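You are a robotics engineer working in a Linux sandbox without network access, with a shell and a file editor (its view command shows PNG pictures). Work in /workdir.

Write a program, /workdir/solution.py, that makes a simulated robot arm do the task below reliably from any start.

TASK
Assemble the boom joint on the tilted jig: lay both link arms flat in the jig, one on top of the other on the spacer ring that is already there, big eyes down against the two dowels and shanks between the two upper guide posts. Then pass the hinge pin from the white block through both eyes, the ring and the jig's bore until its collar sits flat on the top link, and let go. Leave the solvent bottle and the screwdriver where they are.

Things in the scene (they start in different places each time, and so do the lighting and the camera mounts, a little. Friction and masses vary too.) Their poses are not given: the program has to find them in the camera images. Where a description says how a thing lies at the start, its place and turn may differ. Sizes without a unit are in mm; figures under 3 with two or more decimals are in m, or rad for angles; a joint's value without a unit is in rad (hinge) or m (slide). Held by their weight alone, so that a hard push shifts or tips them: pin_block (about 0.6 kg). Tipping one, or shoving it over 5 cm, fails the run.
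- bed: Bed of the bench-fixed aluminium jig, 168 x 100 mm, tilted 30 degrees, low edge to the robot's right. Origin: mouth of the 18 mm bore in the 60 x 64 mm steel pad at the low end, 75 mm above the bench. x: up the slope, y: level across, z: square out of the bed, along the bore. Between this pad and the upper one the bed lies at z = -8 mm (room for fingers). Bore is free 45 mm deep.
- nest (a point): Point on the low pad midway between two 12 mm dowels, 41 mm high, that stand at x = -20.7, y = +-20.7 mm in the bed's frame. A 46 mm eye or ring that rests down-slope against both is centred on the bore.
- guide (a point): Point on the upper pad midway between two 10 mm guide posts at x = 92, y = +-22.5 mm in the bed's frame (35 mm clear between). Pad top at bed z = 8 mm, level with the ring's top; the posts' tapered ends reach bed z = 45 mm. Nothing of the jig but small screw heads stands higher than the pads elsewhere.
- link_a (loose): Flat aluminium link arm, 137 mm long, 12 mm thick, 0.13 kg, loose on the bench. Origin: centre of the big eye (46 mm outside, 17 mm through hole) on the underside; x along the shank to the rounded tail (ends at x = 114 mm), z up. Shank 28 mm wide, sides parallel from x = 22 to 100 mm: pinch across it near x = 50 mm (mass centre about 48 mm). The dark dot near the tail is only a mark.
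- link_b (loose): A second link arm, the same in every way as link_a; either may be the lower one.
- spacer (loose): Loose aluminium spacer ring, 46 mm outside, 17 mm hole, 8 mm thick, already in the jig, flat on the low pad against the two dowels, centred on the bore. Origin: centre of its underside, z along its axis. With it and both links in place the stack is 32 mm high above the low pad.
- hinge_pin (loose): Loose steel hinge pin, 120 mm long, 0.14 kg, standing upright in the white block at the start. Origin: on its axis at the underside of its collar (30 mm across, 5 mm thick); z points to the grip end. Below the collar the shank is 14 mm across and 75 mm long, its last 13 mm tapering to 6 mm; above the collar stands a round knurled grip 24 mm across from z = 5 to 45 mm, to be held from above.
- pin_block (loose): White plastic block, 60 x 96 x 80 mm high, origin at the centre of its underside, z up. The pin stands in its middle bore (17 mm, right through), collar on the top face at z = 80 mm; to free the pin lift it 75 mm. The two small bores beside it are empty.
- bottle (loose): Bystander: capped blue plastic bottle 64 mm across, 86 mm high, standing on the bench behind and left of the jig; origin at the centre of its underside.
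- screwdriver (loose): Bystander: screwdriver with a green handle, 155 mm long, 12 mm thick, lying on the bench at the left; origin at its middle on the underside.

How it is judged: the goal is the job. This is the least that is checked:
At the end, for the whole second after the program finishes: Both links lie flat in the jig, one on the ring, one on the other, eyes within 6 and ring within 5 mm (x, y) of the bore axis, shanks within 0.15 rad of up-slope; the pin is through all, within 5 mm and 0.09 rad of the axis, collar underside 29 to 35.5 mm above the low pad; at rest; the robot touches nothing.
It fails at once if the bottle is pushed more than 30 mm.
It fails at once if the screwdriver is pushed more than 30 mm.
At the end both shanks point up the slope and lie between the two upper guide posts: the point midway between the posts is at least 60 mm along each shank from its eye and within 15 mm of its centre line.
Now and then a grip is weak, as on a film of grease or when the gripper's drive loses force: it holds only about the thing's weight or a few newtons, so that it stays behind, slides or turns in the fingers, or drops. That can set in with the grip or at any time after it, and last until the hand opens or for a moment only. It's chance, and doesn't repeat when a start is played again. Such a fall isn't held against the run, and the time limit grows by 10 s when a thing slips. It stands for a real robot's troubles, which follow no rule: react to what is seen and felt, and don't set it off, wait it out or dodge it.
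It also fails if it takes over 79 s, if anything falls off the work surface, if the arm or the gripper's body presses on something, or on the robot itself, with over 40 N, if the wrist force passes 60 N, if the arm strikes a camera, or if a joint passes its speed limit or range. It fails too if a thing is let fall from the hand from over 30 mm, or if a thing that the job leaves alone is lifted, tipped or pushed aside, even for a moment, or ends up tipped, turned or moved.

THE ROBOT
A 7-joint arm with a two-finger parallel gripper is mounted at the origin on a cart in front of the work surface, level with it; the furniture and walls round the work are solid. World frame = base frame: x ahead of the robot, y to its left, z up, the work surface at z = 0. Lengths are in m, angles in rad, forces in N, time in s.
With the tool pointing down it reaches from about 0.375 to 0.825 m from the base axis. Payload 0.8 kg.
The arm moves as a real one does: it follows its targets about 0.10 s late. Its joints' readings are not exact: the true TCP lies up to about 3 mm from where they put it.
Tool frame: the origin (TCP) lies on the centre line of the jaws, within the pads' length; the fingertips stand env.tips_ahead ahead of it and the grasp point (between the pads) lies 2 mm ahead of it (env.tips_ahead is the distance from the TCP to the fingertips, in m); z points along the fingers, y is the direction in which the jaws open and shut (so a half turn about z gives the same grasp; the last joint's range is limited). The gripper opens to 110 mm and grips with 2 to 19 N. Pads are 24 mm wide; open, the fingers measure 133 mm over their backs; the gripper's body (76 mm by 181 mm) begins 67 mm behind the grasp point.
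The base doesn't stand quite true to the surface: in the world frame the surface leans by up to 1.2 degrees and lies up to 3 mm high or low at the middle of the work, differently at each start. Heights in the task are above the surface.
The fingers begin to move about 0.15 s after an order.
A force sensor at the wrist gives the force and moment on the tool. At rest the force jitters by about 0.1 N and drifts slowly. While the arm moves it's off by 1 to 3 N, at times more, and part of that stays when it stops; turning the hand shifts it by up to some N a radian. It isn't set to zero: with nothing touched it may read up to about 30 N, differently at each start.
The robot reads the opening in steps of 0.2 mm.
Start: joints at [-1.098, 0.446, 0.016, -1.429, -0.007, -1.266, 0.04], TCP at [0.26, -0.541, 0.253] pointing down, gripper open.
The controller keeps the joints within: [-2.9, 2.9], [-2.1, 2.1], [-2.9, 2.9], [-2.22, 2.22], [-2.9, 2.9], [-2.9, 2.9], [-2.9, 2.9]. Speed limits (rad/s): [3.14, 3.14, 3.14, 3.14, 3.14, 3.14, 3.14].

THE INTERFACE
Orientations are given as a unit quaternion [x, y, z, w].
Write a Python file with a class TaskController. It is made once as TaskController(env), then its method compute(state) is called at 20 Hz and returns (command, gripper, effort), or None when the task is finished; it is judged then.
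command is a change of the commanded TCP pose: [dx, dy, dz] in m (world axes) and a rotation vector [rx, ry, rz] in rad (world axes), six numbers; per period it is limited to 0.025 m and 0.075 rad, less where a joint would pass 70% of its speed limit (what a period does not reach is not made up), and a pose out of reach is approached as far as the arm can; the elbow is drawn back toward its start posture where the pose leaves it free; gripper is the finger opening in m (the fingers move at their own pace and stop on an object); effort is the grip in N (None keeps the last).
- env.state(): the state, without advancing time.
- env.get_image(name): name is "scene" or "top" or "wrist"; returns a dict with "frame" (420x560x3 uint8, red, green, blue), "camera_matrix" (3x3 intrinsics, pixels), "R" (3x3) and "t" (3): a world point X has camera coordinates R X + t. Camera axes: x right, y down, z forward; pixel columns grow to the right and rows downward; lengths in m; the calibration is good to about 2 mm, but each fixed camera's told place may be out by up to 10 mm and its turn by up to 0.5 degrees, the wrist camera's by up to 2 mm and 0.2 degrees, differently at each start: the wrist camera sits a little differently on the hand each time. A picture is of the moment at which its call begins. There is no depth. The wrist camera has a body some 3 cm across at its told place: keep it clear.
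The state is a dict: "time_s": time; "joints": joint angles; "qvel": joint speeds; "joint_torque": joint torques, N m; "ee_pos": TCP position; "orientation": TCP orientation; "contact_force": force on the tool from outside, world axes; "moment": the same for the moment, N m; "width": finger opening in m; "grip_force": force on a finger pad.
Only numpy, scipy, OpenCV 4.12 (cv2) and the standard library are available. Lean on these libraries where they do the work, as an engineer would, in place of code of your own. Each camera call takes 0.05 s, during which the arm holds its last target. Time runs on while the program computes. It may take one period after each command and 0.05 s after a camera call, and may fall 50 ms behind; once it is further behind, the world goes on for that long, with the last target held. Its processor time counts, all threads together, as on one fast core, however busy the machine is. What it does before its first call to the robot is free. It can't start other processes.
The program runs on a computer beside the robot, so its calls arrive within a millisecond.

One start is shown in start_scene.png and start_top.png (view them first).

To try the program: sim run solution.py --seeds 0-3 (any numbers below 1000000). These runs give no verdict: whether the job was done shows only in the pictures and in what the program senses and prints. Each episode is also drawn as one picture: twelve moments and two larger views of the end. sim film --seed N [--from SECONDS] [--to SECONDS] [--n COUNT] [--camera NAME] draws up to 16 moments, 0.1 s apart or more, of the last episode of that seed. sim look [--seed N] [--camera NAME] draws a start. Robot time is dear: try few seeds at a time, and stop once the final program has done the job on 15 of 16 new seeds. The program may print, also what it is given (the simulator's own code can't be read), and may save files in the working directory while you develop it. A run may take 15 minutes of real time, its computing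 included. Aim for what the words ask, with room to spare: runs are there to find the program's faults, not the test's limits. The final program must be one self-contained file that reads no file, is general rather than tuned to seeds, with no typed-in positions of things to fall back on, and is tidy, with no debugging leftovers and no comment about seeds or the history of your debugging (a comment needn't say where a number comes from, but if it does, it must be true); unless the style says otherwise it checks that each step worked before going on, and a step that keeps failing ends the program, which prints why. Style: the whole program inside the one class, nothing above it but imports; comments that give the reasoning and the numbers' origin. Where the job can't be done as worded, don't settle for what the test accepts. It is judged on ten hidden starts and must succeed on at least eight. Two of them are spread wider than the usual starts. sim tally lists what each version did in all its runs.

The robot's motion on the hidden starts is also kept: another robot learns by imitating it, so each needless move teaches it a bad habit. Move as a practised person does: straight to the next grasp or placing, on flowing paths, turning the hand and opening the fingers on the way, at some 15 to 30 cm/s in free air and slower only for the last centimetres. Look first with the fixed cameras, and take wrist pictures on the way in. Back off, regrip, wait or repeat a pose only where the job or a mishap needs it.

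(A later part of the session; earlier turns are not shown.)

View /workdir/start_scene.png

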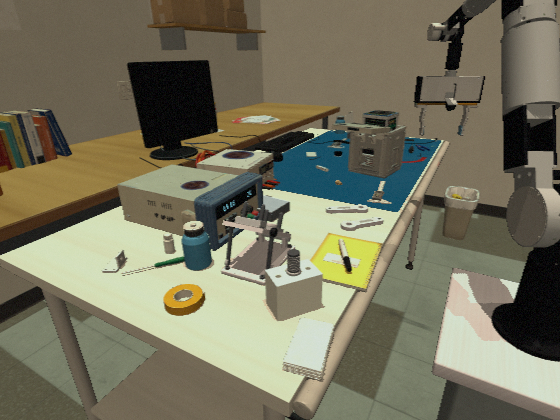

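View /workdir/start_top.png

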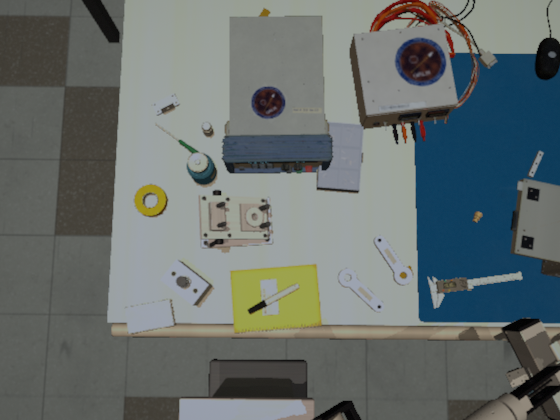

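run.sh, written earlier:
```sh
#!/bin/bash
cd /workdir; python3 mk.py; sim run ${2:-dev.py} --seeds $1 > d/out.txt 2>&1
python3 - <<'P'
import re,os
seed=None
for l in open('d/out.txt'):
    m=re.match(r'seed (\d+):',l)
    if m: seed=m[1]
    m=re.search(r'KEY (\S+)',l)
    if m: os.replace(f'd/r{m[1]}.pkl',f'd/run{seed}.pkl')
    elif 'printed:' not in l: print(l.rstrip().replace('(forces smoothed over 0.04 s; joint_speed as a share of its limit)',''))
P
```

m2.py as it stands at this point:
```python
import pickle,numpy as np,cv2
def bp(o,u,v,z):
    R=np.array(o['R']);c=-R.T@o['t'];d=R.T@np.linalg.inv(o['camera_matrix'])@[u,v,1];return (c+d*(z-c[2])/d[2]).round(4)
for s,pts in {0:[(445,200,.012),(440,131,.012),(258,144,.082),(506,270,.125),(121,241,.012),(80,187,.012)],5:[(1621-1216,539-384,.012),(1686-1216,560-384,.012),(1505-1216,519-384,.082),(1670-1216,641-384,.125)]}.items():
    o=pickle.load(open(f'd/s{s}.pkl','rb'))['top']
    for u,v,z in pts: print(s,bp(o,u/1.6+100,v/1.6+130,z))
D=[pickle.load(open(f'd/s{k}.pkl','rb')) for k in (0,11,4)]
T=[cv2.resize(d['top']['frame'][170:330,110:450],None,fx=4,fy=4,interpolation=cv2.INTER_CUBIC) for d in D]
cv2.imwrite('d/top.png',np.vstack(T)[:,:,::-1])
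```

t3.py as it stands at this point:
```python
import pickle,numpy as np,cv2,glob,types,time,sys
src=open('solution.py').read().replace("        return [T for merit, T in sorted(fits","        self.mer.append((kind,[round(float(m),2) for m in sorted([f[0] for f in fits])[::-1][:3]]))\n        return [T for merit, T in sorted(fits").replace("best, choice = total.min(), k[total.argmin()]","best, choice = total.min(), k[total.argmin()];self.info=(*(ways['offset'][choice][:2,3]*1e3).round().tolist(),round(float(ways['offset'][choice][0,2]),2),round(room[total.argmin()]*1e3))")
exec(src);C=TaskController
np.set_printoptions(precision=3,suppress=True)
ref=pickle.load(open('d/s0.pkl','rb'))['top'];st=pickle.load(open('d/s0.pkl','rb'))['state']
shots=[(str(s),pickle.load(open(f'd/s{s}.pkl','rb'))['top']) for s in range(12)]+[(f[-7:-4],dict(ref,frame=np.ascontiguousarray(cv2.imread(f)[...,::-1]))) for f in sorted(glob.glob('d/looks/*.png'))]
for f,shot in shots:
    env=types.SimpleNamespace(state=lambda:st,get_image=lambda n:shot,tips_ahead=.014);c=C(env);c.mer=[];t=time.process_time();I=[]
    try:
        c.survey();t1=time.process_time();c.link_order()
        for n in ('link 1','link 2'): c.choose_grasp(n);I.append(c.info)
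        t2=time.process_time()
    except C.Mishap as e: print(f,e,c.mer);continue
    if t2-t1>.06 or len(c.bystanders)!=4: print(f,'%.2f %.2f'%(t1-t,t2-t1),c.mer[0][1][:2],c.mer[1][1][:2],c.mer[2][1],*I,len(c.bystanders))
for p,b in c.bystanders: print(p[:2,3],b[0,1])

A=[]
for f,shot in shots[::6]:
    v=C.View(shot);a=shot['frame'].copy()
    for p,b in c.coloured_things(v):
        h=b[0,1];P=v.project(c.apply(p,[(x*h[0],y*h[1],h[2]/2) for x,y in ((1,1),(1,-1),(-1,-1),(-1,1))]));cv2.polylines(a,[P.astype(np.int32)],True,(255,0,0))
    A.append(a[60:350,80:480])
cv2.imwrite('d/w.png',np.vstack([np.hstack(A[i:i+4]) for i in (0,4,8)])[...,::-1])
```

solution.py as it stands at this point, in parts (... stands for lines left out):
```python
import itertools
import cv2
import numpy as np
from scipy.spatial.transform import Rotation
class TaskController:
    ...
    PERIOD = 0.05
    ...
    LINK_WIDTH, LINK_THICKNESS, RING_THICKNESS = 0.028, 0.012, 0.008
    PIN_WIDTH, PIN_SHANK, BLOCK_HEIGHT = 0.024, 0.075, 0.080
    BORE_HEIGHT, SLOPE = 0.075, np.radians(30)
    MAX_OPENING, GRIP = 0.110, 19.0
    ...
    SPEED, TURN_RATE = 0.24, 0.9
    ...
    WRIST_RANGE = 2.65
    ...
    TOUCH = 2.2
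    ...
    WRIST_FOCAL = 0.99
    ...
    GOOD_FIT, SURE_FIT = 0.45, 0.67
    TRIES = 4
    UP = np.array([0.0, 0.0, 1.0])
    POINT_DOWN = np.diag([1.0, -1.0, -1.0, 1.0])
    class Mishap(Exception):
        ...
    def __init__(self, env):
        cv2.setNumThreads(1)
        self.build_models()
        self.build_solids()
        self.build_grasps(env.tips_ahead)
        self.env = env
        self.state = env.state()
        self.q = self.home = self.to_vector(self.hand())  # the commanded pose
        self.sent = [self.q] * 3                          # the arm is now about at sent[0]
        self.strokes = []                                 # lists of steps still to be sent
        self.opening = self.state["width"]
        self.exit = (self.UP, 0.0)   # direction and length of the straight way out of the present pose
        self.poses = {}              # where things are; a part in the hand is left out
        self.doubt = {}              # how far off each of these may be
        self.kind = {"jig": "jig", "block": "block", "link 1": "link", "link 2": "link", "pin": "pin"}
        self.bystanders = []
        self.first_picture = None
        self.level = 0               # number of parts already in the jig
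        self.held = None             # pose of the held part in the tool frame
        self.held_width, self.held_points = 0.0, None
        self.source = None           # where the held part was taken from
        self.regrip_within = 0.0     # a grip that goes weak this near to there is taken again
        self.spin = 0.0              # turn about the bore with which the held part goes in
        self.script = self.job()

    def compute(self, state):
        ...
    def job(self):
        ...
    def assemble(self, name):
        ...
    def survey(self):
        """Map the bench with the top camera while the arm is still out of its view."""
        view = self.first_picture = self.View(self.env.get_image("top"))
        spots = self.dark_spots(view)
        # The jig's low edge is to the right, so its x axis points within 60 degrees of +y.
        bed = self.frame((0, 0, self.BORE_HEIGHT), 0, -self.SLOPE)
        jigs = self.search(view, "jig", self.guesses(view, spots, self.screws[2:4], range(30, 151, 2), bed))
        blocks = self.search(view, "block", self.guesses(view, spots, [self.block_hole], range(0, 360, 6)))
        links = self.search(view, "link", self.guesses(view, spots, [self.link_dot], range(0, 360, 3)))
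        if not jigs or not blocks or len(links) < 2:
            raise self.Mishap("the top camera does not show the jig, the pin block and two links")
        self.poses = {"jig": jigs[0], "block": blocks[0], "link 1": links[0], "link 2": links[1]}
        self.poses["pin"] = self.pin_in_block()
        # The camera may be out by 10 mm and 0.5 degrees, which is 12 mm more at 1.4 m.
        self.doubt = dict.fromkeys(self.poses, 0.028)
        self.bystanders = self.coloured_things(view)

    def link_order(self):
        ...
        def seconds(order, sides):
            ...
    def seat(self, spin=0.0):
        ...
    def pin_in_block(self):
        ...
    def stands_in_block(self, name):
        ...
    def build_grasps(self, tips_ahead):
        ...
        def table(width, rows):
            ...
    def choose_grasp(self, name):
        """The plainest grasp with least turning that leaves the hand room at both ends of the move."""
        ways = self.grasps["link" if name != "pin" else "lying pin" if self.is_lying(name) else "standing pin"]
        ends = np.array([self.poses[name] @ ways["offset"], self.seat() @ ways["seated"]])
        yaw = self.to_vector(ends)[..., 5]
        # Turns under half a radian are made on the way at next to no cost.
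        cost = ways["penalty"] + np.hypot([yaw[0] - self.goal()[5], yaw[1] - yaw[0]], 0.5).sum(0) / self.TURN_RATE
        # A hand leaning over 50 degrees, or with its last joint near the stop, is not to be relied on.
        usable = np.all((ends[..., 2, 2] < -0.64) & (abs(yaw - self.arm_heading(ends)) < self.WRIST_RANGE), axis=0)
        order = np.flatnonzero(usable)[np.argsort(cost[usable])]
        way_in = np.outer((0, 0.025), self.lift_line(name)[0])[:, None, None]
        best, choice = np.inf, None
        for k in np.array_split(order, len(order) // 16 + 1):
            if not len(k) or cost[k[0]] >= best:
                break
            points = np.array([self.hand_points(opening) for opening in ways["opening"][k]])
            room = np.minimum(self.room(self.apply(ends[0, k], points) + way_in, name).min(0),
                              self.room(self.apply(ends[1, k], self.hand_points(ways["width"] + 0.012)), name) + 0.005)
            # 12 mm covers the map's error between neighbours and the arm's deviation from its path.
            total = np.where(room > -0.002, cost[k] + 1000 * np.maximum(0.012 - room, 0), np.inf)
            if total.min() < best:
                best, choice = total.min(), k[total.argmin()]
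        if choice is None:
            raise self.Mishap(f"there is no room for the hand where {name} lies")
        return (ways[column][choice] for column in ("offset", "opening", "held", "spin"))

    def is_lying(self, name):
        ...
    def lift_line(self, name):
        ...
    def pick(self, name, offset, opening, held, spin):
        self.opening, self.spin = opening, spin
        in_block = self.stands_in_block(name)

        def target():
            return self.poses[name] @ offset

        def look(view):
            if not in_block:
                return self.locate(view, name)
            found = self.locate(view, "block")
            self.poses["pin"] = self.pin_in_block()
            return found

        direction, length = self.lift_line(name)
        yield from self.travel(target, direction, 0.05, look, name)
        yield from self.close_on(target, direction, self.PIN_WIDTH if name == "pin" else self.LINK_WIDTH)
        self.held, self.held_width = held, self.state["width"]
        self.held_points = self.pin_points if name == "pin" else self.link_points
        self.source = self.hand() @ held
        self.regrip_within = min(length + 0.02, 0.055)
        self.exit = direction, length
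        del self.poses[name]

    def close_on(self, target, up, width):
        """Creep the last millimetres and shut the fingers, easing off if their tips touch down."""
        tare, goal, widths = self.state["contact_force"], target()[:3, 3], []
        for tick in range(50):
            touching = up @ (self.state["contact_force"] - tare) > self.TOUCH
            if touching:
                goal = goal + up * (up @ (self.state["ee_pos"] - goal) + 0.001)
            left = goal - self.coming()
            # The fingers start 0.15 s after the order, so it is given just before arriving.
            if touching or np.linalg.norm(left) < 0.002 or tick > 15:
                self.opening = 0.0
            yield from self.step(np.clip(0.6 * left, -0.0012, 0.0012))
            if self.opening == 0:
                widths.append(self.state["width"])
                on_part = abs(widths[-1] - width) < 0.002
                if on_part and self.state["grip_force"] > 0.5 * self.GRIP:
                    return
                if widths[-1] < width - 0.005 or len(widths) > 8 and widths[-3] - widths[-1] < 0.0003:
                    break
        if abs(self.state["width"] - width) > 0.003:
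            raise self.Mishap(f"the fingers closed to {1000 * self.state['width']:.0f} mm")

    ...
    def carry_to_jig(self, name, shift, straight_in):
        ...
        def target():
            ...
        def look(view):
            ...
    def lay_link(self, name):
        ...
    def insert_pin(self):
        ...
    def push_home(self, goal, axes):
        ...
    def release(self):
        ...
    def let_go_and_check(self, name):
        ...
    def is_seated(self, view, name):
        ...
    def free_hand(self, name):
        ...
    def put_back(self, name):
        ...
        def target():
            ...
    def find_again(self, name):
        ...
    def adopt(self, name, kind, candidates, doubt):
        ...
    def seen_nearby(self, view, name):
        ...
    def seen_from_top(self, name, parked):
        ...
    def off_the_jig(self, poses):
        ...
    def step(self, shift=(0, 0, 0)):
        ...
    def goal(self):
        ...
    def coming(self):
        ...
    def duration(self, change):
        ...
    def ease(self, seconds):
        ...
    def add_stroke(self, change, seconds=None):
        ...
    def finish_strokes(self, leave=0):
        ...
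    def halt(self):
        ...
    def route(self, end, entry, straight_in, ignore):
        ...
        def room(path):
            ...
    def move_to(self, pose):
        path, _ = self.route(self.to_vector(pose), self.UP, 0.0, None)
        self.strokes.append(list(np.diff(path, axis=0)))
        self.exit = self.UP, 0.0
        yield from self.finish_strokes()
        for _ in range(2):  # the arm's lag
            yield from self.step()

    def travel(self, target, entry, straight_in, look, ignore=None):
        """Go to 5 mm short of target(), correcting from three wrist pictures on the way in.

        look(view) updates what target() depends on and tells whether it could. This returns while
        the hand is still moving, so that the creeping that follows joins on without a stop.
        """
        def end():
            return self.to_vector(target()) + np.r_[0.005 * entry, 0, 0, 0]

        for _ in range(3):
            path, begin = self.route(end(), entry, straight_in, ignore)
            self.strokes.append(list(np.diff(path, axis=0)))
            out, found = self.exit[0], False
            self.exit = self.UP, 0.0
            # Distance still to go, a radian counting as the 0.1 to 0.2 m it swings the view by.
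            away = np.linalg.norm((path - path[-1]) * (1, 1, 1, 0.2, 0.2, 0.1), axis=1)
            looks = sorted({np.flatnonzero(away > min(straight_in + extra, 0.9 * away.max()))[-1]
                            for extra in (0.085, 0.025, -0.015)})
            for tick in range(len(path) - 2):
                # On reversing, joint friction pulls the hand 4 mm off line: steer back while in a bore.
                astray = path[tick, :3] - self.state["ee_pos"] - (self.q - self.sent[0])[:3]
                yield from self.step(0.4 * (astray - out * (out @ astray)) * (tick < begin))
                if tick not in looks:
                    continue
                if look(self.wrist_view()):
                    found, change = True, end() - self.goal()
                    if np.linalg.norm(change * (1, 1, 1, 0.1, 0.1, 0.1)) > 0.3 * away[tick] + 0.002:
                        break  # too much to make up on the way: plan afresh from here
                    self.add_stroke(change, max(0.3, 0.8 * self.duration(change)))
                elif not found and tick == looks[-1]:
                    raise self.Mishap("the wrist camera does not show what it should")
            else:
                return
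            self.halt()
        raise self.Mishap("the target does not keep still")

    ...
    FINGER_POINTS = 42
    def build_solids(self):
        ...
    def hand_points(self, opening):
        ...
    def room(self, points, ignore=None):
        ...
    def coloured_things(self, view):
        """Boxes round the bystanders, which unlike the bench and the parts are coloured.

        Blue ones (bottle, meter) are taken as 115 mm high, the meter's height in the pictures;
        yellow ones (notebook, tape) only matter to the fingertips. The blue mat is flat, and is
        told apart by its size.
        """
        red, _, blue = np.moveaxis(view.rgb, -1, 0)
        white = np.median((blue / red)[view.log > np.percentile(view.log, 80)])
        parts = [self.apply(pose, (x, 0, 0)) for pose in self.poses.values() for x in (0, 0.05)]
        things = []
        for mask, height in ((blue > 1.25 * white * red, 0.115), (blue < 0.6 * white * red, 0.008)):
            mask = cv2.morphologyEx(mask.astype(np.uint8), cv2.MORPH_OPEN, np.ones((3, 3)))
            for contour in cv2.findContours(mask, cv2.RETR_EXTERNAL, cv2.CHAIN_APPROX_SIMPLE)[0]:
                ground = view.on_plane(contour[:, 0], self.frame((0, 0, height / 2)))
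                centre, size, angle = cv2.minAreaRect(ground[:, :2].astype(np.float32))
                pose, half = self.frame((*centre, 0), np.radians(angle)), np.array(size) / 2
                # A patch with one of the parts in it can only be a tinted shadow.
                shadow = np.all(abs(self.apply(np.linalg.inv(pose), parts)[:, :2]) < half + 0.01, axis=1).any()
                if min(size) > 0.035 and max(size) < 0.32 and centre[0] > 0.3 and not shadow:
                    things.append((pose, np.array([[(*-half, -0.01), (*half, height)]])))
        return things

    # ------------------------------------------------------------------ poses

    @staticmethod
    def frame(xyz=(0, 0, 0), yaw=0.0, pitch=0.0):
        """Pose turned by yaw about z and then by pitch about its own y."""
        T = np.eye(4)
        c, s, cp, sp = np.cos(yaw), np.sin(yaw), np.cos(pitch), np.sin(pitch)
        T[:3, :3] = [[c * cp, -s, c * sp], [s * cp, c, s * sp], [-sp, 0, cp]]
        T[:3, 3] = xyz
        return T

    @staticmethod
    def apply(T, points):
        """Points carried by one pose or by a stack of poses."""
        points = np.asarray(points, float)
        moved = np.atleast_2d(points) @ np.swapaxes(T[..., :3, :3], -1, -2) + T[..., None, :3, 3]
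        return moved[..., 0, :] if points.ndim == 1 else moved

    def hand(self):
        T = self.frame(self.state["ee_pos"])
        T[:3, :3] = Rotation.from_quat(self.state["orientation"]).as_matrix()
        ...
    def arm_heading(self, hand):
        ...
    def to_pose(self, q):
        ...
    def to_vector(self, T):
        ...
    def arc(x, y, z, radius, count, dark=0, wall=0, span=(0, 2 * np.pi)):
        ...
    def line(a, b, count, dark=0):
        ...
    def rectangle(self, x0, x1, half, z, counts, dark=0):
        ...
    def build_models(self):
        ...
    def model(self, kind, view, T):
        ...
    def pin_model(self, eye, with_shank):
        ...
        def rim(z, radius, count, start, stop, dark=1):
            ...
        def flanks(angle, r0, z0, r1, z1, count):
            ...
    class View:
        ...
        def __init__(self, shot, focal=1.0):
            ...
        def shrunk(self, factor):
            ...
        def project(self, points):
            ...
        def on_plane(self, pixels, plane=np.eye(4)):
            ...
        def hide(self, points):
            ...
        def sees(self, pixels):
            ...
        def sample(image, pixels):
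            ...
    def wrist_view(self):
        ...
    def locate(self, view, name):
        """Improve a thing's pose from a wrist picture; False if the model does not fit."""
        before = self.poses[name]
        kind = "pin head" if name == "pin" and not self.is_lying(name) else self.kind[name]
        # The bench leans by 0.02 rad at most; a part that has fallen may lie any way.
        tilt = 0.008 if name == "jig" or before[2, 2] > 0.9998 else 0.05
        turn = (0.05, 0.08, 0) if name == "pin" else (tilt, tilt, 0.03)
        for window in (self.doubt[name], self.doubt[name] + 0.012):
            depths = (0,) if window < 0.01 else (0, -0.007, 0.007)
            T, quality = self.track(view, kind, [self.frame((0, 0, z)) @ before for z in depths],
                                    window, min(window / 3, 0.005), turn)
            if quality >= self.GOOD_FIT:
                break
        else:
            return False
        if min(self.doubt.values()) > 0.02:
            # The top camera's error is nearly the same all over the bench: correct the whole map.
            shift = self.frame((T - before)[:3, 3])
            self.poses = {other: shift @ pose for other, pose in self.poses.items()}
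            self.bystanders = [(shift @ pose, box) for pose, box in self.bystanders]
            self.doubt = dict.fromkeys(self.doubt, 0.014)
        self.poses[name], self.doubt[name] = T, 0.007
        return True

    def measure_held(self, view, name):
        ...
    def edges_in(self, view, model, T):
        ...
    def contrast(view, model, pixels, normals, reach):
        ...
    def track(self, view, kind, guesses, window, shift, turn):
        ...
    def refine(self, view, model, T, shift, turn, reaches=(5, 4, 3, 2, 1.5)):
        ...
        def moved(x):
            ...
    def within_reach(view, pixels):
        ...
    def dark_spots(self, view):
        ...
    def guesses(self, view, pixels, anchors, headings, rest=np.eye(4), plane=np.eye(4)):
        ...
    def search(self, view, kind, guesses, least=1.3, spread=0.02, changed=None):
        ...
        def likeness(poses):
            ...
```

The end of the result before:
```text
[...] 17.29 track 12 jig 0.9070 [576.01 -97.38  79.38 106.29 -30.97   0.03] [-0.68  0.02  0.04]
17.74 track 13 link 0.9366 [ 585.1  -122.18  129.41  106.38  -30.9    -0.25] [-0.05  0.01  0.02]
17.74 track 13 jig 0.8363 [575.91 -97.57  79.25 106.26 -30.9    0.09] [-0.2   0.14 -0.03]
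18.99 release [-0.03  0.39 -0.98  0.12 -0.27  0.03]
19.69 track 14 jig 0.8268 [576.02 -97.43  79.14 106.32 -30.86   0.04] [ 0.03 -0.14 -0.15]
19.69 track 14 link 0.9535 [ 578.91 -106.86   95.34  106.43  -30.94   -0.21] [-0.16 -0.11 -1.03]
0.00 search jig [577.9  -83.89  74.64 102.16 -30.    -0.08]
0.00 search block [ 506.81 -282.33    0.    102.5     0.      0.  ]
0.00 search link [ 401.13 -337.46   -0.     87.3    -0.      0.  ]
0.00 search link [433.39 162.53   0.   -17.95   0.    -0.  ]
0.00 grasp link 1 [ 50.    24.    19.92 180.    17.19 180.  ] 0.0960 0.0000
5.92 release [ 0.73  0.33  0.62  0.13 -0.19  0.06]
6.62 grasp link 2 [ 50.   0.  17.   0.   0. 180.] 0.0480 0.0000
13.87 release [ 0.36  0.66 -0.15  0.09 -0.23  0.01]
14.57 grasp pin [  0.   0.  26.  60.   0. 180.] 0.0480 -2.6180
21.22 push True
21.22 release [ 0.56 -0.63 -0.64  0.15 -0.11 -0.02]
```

```bash
cd /workdir && cat > ti.py <<'P'
import pickle,numpy as np,cv2,glob,types,sys
from solution import TaskController as C
ref=pickle.load(open('d/s0.pkl','rb'))['top'];st=pickle.load(open('d/s0.pkl','rb'))['state']
def get(s):
    if s<12: return pickle.load(open(f'd/s{s}.pkl','rb'))['top']
    return dict(ref,frame=np.ascontiguousarray(cv2.imread(glob.glob(f'd/looks/*{s}.png')[0])[...,::-1]))
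A=[]
for s in map(int,sys.argv[1:]):
    shot=get(s);c=C(types.SimpleNamespace(state=lambda:st,get_image=lambda n:shot,tips_ahead=.014));c.survey();v=c.first_picture
    g=np.hypot(cv2.Sobel(v.log,-1,1,0),cv2.Sobel(v.log,-1,0,1))/8
    a=np.hstack([cv2.resize(x[130:370,130:450],None,fx=1.6,fy=1.6,interpolation=cv2.INTER_CUBIC) for x in (np.clip(shot['frame']*1.2,0,255).astype(np.uint8),np.dstack([np.clip(g*5000,0,255).astype(np.uint8)]*3))])
    for n in ('link 1','link 2'):
        off,op,_,_=c.choose_grasp(n);P=c.apply(c.poses[n]@off,c.hand_points(op))
        for i,p in enumerate(P):
            if i<50 or (i>=len(P)-42 and p[2]<.02): cv2.circle(a,tuple(np.round((v.project(p*(1,1,0))-130)*1.6).astype(int).tolist()),1,(255,0,0) if i>50 else (0,0,255),-1)
    cv2.putText(a,str(s),(5,20),0,.7,(255,0,0),2);A.append(a)
cv2.imwrite('d/w.png',np.vstack([np.hstack(A[i:i+2]) for i in range(0,len(A),2)])[...,::-1])
P
python3 ti.py 149 150 139 106 11 8 107 134 158 5
```

View /workdir/d/w.png

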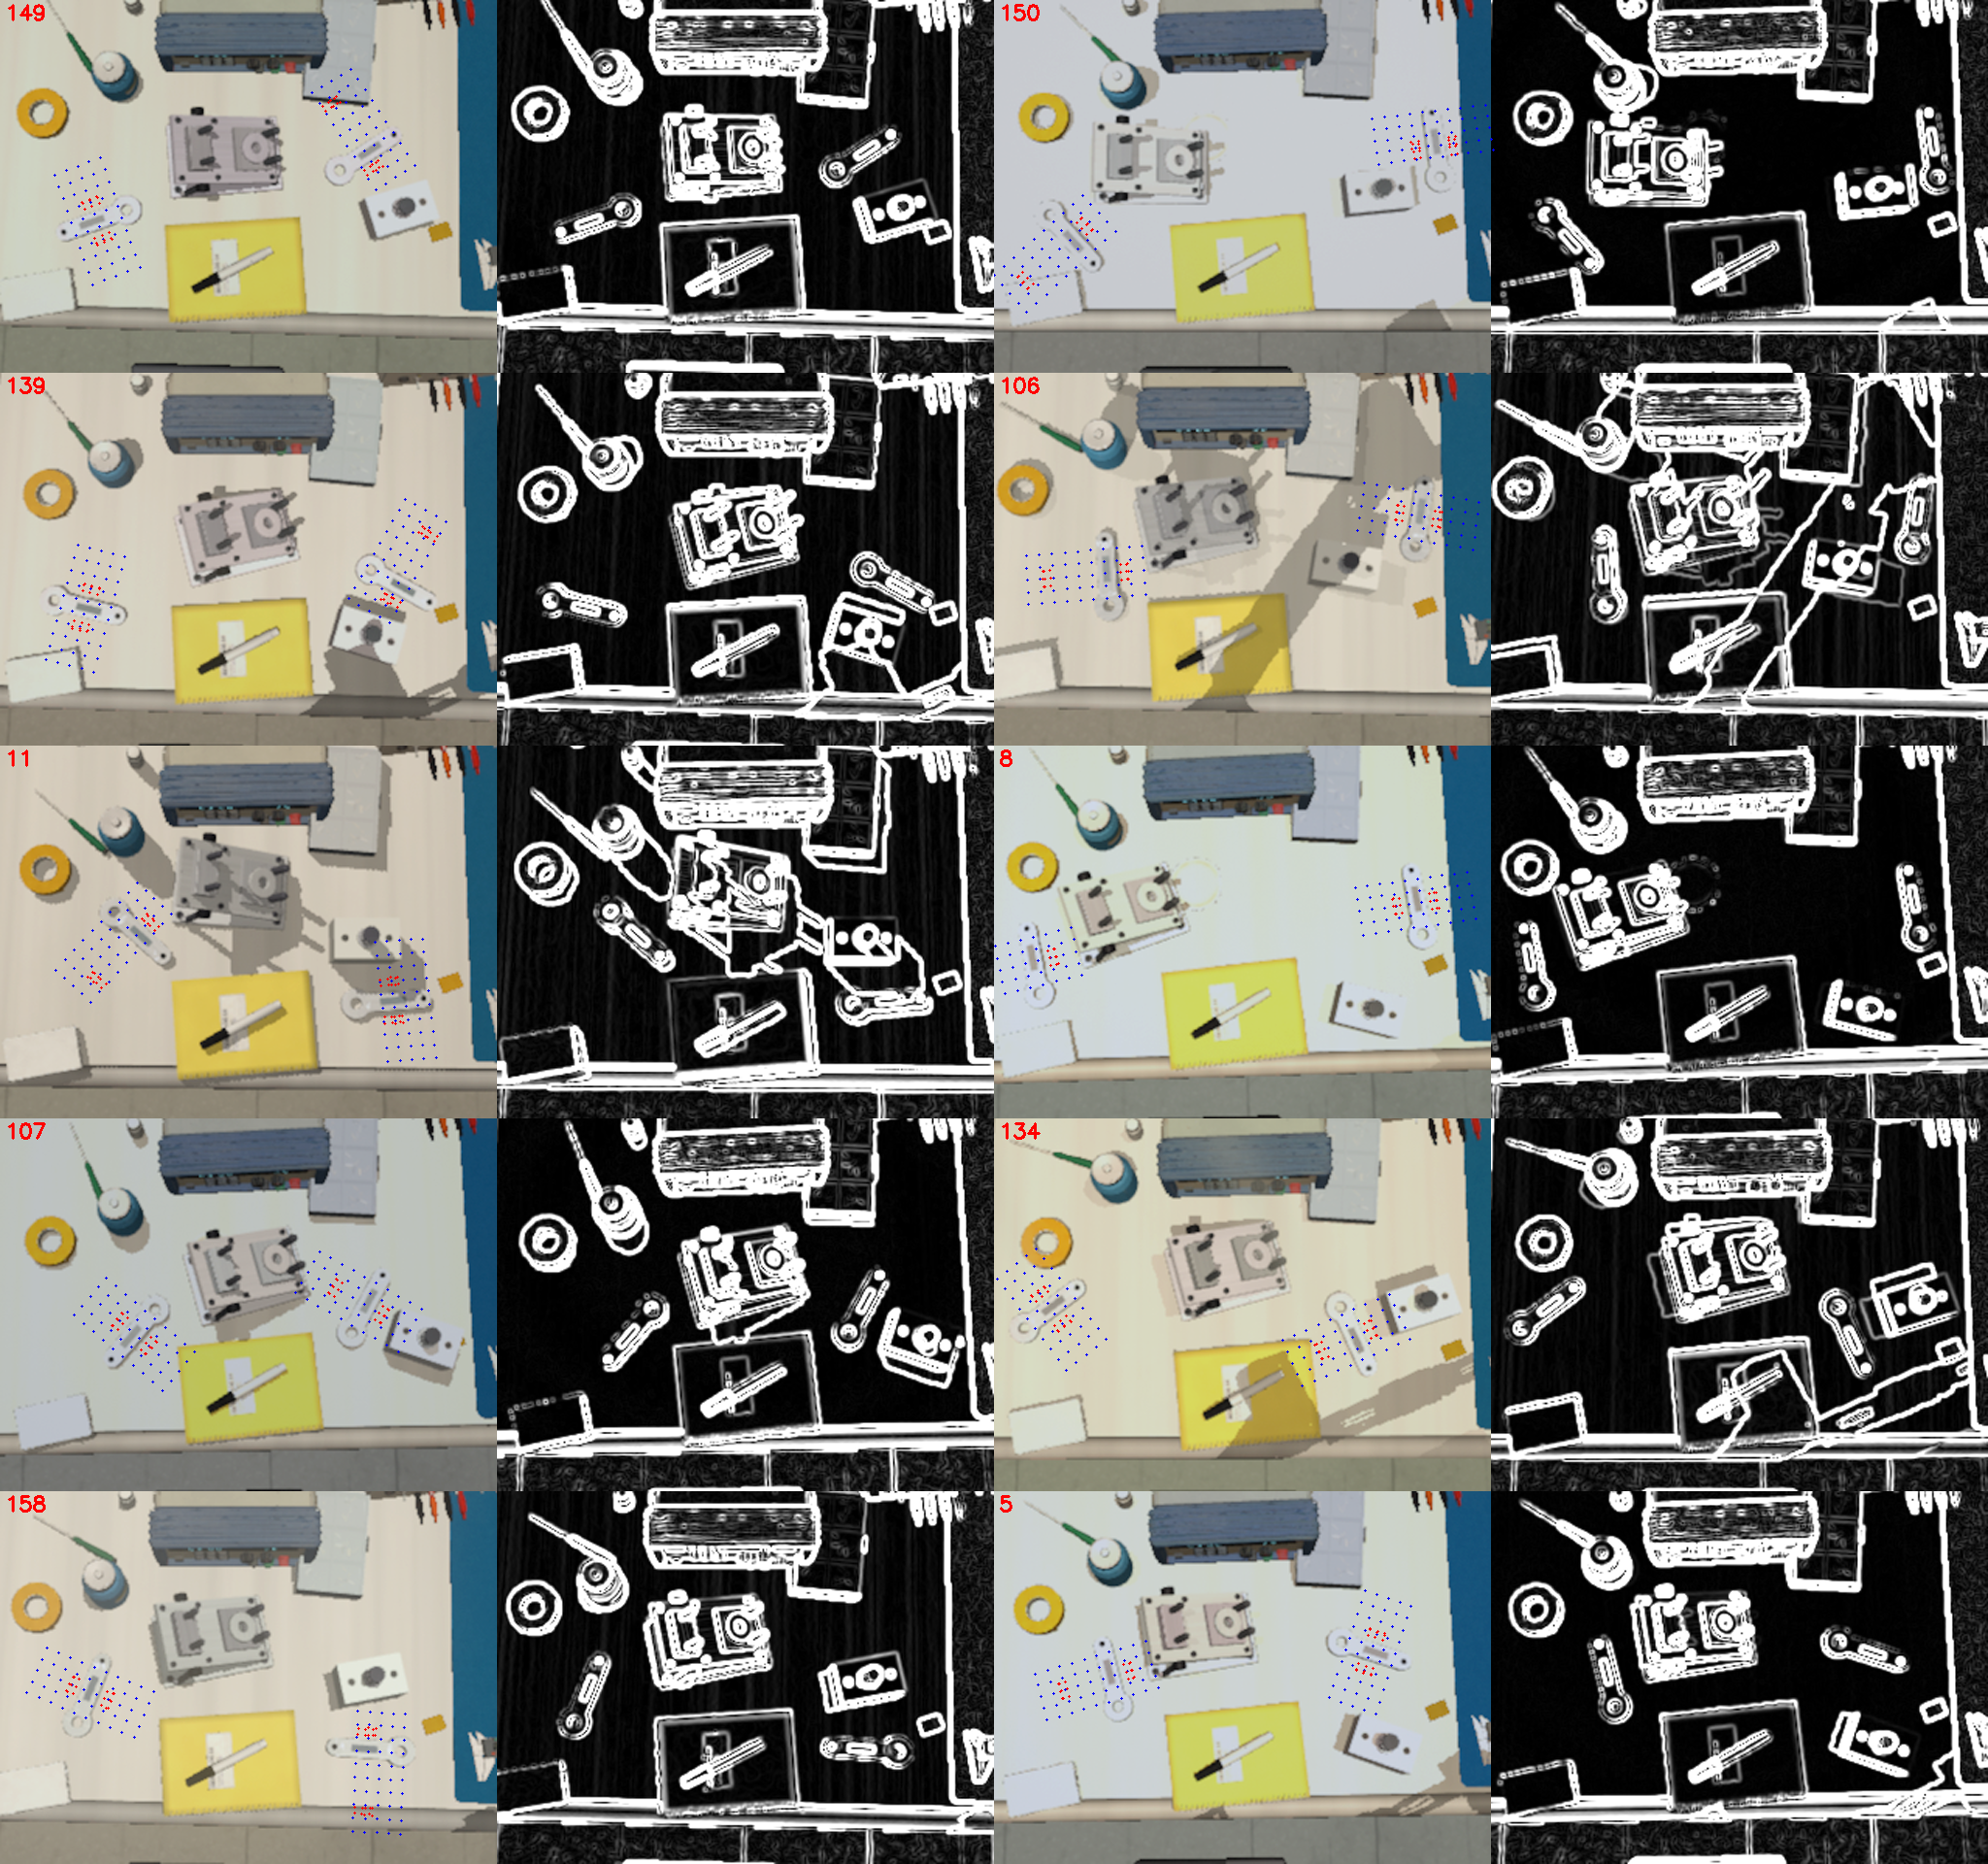

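```bash
cd /workdir && cp solution.py d/v2.py && python3 - <<'P'
s=open('solution.py').read()
def rep(a,b):
    global s
    assert s.count(a)==1,(a,s.count(a))
    s=s.replace(a,b)
rep('''        self.bystanders = []
''','''        self.bystanders = []         # (pose, boxes) of the things to keep clear of
        self.clutter = None          # points on the bench that may be the edge of something low
        self.clutter_penalty = 8.0   # makes a grasp among them as bad as one with 4 mm of room
''')
rep('''        self.bystanders = self.coloured_things(view)
''','''        self.bystanders = self.coloured_things(view)
        self.clutter = self.unexplained_edges(view)
''')
rep('''            total = np.where(room > -0.002, cost[k] + 1000 * np.maximum(0.012 - room, 0), np.inf)
''','''            total = np.where(room > -0.002, cost[k] + 1000 * np.maximum(0.012 - room, 0), np.inf)
            total[self.over_clutter(ends[0, k], ways["opening"][k])] += self.clutter_penalty
''')
rep('''        yield from self.travel(target, direction, 0.05, look, name)
''','''        # Over clutter the last 30 mm are felt out; the low boxes on the bench look lower than that.
        short = 0.03 if self.over_clutter(target(), opening) else 0.005
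        yield from self.travel(target, direction, 0.05, look, name, short)
''')
rep('''        for tick in range(50):
            touching = up @ (self.state["contact_force"] - tare) > self.TOUCH
            if touching:
''','''        patience = 12 + np.linalg.norm(goal - self.coming()) / 0.0012
        for tick in range(80):
            touching = up @ (self.state["contact_force"] - tare) > self.TOUCH
            if touching and up @ (self.state["ee_pos"] - goal) > 0.008:
                self.clutter_penalty = 100.0
                yield from self.step(up * (up @ (self.state["ee_pos"] - self.coming()) + 0.002))
                raise self.Mishap("a finger came down on something")
            if touching:
''')
rep("or tick > 15:","or tick > patience:")
rep('''look, ignore=None):
        """Go to 5 mm short of target(),''','''look, ignore=None, short=0.005):
        """Go to just `short` of target(),''')
rep("np.r_[0.005 * entry, 0, 0, 0]","np.r_[short * entry, 0, 0, 0]")
rep('''        return things

''','''        return things

    def unexplained_edges(self, view):
        """Bench points under every edge in the picture that is not on or beside a mapped thing.

        Pale boxes lie on the pale bench, and one picture cannot tell their edges from shadows.
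        """
        for name, pose in self.poses.items():
            for low, high in self.boxes[self.kind[name]]:
                view.hide(self.apply(pose, list(itertools.product(*zip(low - 0.01, high + 0.01)))))
        slope = np.hypot(cv2.Sobel(view.log, -1, 1, 0), cv2.Sobel(view.log, -1, 0, 1)) / 8
        # The bench's grain stays under 0.01 per pixel.
        edges = np.argwhere((slope > 0.015) & (view.free > 0))[:, ::-1]
        return view.on_plane(self.within_reach(view, edges))

    def over_clutter(self, hands, openings):
        """Whether any clutter lies in the strip that the closing fingertips sweep, or 4 mm from it."""
        places = hands[..., :3, 3].reshape(-1, 3)
        near = self.clutter[np.linalg.norm(self.clutter - places.mean(0), axis=1) < 0.15]
        x, y, z = np.moveaxis(abs(self.apply(np.linalg.inv(hands), near)), -1, 0)
        return np.any((x < 0.016) & (y < np.expand_dims(openings, -1) / 2 + 0.014) & (z < 0.04), axis=-1)

''')
rep('''            self.doubt = dict.fromkeys(self.doubt, 0.014)
''','''            self.clutter = self.apply(shift, self.clutter)
            self.doubt = dict.fromkeys(self.doubt, 0.014)
''')
open('solution.py','w').write(s)
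P
cat > tj.py <<'P'
import pickle,numpy as np,cv2,glob,types,time,sys
def load(f):
    src=open(f).read().replace("best, choice = total.min(), k[total.argmin()]","best, choice = total.min(), k[total.argmin()];self.info=(*(ways['offset'][choice][:2,3]*1e3).round().tolist(),round(float(ways['offset'][choice][0,2]),2),round(ways['opening'][choice]*1e3),round(room[total.argmin()]*1e3))")
    g={};exec(src,g);return g['TaskController']
A,B=load('d/v2.py'),load('solution.py')
ref=pickle.load(open('d/s0.pkl','rb'))['top'];st=pickle.load(open('d/s0.pkl','rb'))['state']
shots=[(str(s),pickle.load(open(f'd/s{s}.pkl','rb'))['top']) for s in range(12)]+[(f[-7:-4],dict(ref,frame=np.ascontiguousarray(cv2.imread(f)[...,::-1]))) for f in sorted(glob.glob('d/looks/*.png'))]
for f,shot in shots:
    env=types.SimpleNamespace(state=lambda:st,get_image=lambda n:shot,tips_ahead=.014);a,b=A(env),B(env);a.survey();b.survey()
    for n in ('link 1','link 2'):
        a.choose_grasp(n);t=time.process_time();off,op,_,_=b.choose_grasp(n);t=time.process_time()-t;cl=b.over_clutter(b.poses[n]@off,op)
        if a.info!=b.info or cl: print(f,n,a.info,b.info,cl,'%.2f'%t)
P
python3 tj.py
```

```text
1 link 2 (50.0, 0.0, 0.0, 48, 25) (50.0, 0.0, 0.0, 40, 25) False 0.01
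6 link 1 (50.0, 0.0, 0.0, 48, 25) (50.0, 0.0, 0.0, 48, 25) True 0.09
11 link 2 (58.0, 0.0, -0.3, 48, 8) (58.0, 0.0, -0.3, 48, 8) True 0.39
100 link 1 (50.0, 0.0, 0.0, 48, 25) (58.0, 0.0, 0.0, 48, 19) False 0.01
106 link 2 (50.0, 0.0, 0.0, 48, 25) (50.0, 0.0, 0.0, 48, 25) True 0.11
110 link 1 (50.0, 0.0, 0.0, 48, 25) (58.0, 0.0, 0.0, 48, 19) False 0.01
110 link 2 (50.0, 0.0, 0.0, 48, 25) (50.0, 0.0, 0.0, 48, 25) True 0.10
111 link 1 (50.0, 0.0, 0.0, 48, 25) (50.0, 0.0, 0.0, 48, 25) True 0.13
111 link 2 (50.0, 0.0, 0.0, 48, 25) (50.0, 0.0, 0.0, 48, 25) True 0.14
117 link 1 (50.0, 0.0, 0.0, 48, 25) (50.0, 0.0, 0.0, 48, 25) True 0.15
117 link 2 (50.0, 0.0, 0.0, 48, 25) (50.0, 0.0, 0.0, 48, 25) True 0.11
121 link 2 (50.0, 0.0, 0.0, 48, 25) (50.0, 0.0, 0.0, 48, 25) True 0.17
123 link 1 (50.0, 0.0, 0.3, 48, 20) (50.0, 0.0, 0.3, 48, 20) True 0.25
132 link 2 (42.0, 0.0, 0.3, 48, 13) (42.0, 0.0, 0.3, 48, 13) True 0.22
133 link 2 (50.0, 0.0, 0.0, 48, 25) (50.0, 0.0, 0.0, 48, 25) True 0.16
134 link 1 (50.0, -12.0, 0.0, 72, 2) (50.0, -12.0, 0.0, 72, 2) True 0.44
135 link 2 (50.0, 0.0, 0.0, 48, 14) (50.0, 0.0, 0.0, 48, 14) True 0.13
139 link 2 (50.0, 34.0, 0.3, 110, 9) (50.0, 34.0, 0.3, 110, 9) True 0.38
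140 link 1 (50.0, 0.0, 0.3, 48, 16) (50.0, 0.0, 0.3, 48, 16) True 0.24
140 link 2 (50.0, 0.0, 0.0, 48, 25) (50.0, 0.0, 0.0, 48, 25) True 0.18
141 link 1 (50.0, 0.0, 0.0, 48, 25) (50.0, 0.0, 0.0, 48, 25) True 0.12
141 link 2 (58.0, 0.0, 0.0, 48, 18) (58.0, 0.0, 0.0, 48, 18) True 0.26
143 link 1 (50.0, 0.0, -0.3, 48, 20) (50.0, 0.0, -0.3, 48, 20) True 0.26
149 link 2 (50.0, 34.0, -0.3, 110, 13) (42.0, 24.0, -0.3, 96, 9) False 0.20
150 link 1 (50.0, -34.0, 0.0, 110, 19) (42.0, -24.0, -0.3, 88, 11) False 0.13
150 link 2 (50.0, 0.0, -0.3, 48, 21) (50.0, 0.0, -0.3, 40, 21) False 0.03
151 link 1 (50.0, 0.0, 0.0, 48, 22) (50.0, 0.0, 0.0, 48, 22) True 0.16
151 link 2 (50.0, 0.0, 0.0, 48, 25) (50.0, 0.0, 0.0, 48, 25) True 0.11
154 link 1 (50.0, 0.0, 0.0, 48, 25) (50.0, 0.0, 0.0, 48, 25) True 0.12
154 link 2 (50.0, 0.0, 0.0, 48, 25) (50.0, 0.0, 0.0, 48, 25) True 0.15
156 link 1 (50.0, 0.0, 0.0, 48, 25) (50.0, 0.0, 0.0, 48, 25) True 0.12
156 link 2 (50.0, 0.0, 0.0, 48, 25) (50.0, 0.0, 0.0, 48, 25) True 0.14
158 link 2 (50.0, 34.0, 0.3, 110, 17) (50.0, 24.0, 0.3, 88, 9) False 0.17
```

```bash
cd /workdir && python3 - <<'P'
s=open('solution.py').read()
def rep(a,b):
    global s
    assert s.count(a)==1,(a,s.count(a))
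    s=s.replace(a,b)
rep('''            total[self.over_clutter(ends[0, k], ways["opening"][k])] += self.clutter_penalty
''','')
rep('''        # A hand leaning over 50''','''        cost += self.clutter_penalty * self.over_clutter(ends[0], ways["opening"])
        # A hand leaning over 50''')
rep('''        patience = 12 + np.linalg.norm(goal - self.coming()) / 0.0012
''','''        patience = 12 + np.linalg.norm(goal - self.coming()) / 0.0015
''')
rep("np.clip(0.6 * left, -0.0012, 0.0012)","np.clip(0.6 * left, -pace, pace)")
rep('''            # The fingers start 0.15 s after''','''            pace = 0.002 if np.linalg.norm(left) > 0.007 else 0.0012
            # The fingers start 0.15 s after''')
rep('''near = self.clutter[np.linalg.norm(self.clutter - places.mean(0), axis=1) < 0.15]''','''near = self.clutter[np.linalg.norm(self.clutter - places.mean(0), axis=1) < 0.115][::2]''')
open('solution.py','w').write(s)
P
python3 tj.py | awk '{print}' | tail -40; ./run.sh 149,150,106,158
```

```text
1 link 2 (50.0, 0.0, 0.0, 48, 25) (50.0, 0.0, 0.0, 40, 25) False 0.01
6 link 1 (50.0, 0.0, 0.0, 48, 25) (50.0, 0.0, 0.0, 48, 25) True 0.02
11 link 2 (58.0, 0.0, -0.3, 48, 8) (58.0, 0.0, -0.3, 48, 8) True 0.16
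100 link 1 (50.0, 0.0, 0.0, 48, 25) (58.0, 0.0, 0.0, 48, 19) False 0.02
106 link 2 (50.0, 0.0, 0.0, 48, 25) (50.0, 0.0, 0.0, 48, 25) True 0.02
110 link 1 (50.0, 0.0, 0.0, 48, 25) (58.0, 0.0, 0.0, 48, 19) False 0.47
110 link 2 (50.0, 0.0, 0.0, 48, 25) (50.0, 0.0, 0.0, 48, 25) True 0.01
111 link 1 (50.0, 0.0, 0.0, 48, 25) (50.0, 0.0, 0.0, 48, 25) True 0.51
111 link 2 (50.0, 0.0, 0.0, 48, 25) (50.0, 0.0, 0.0, 48, 25) True 0.02
117 link 1 (50.0, 0.0, 0.0, 48, 25) (50.0, 0.0, 0.0, 48, 25) True 0.02
117 link 2 (50.0, 0.0, 0.0, 48, 25) (50.0, 0.0, 0.0, 48, 25) True 0.09
121 link 2 (50.0, 0.0, 0.0, 48, 25) (50.0, 0.0, 0.0, 48, 25) True 0.45
123 link 1 (50.0, 0.0, 0.3, 48, 20) (50.0, 0.0, 0.3, 48, 20) True 0.20
132 link 2 (42.0, 0.0, 0.3, 48, 13) (42.0, 0.0, 0.3, 48, 13) True 0.04
133 link 2 (50.0, 0.0, 0.0, 48, 25) (50.0, 0.0, 0.0, 48, 25) True 0.02
134 link 1 (50.0, -12.0, 0.0, 72, 2) (50.0, -12.0, 0.0, 72, 2) True 0.26
135 link 2 (50.0, 0.0, 0.0, 48, 14) (50.0, 0.0, 0.0, 48, 14) True 0.02
139 link 2 (50.0, 34.0, 0.3, 110, 9) (50.0, 34.0, 0.3, 110, 9) True 0.20
140 link 1 (50.0, 0.0, 0.3, 48, 16) (50.0, 0.0, 0.3, 48, 16) True 0.03
140 link 2 (50.0, 0.0, 0.0, 48, 25) (50.0, 0.0, 0.0, 48, 25) True 0.02
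141 link 1 (50.0, 0.0, 0.0, 48, 25) (50.0, 0.0, 0.0, 48, 25) True 0.02
141 link 2 (58.0, 0.0, 0.0, 48, 18) (58.0, 0.0, 0.0, 48, 18) True 0.01
143 link 1 (50.0, 0.0, -0.3, 48, 20) (50.0, 0.0, -0.3, 48, 20) True 0.03
149 link 2 (50.0, 34.0, -0.3, 110, 13) (42.0, 24.0, -0.3, 96, 9) False 0.14
150 link 1 (50.0, -34.0, 0.0, 110, 19) (42.0, -24.0, -0.3, 96, 11) True 0.06
150 link 2 (50.0, 0.0, -0.3, 48, 21) (50.0, 0.0, -0.3, 40, 21) False 0.01
151 link 1 (50.0, 0.0, 0.0, 48, 22) (50.0, 0.0, 0.0, 48, 22) True 0.02
151 link 2 (50.0, 0.0, 0.0, 48, 25) (50.0, 0.0, 0.0, 48, 25) True 0.02
154 link 1 (50.0, 0.0, 0.0, 48, 25) (50.0, 0.0, 0.0, 48, 25) True 0.02
154 link 2 (50.0, 0.0, 0.0, 48, 25) (50.0, 0.0, 0.0, 48, 25) True 0.02
156 link 1 (50.0, 0.0, 0.0, 48, 25) (50.0, 0.0, 0.0, 48, 25) True 0.02
156 link 2 (50.0, 0.0, 0.0, 48, 25) (50.0, 0.0, 0.0, 48, 25) True 0.01
158 link 2 (50.0, 34.0, 0.3, 110, 17) (50.0, 24.0, 0.3, 88, 9) False 0.12
seed 149: ran (23.41 s, 0.16 s of it while the program computed)
  peaks : {'wrist_N': 7.61, 'joint_speed': 0.36}
    level 3 t 22.0
seed 150: ran (35.53 s, 0.38 s of it while the program computed)
  peaks : {'wrist_N': 8.11, 'joint_speed': 0.47}
    13.8 s, link 1: the wrist camera does not show what it should
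    level 3 t 34.1
seed 106: ran (26.44 s, 0.49 s of it while the program computed)
  peaks : {'wrist_N': 7.8, 'joint_speed': 0.49}
    level 3 t 25.0
seed 158: ran (23.56 s, 0.26 s of it while the program computed)
  peaks : {'wrist_N': 6.94, 'joint_speed': 0.5}
    level 3 t 22.1
4 run
```

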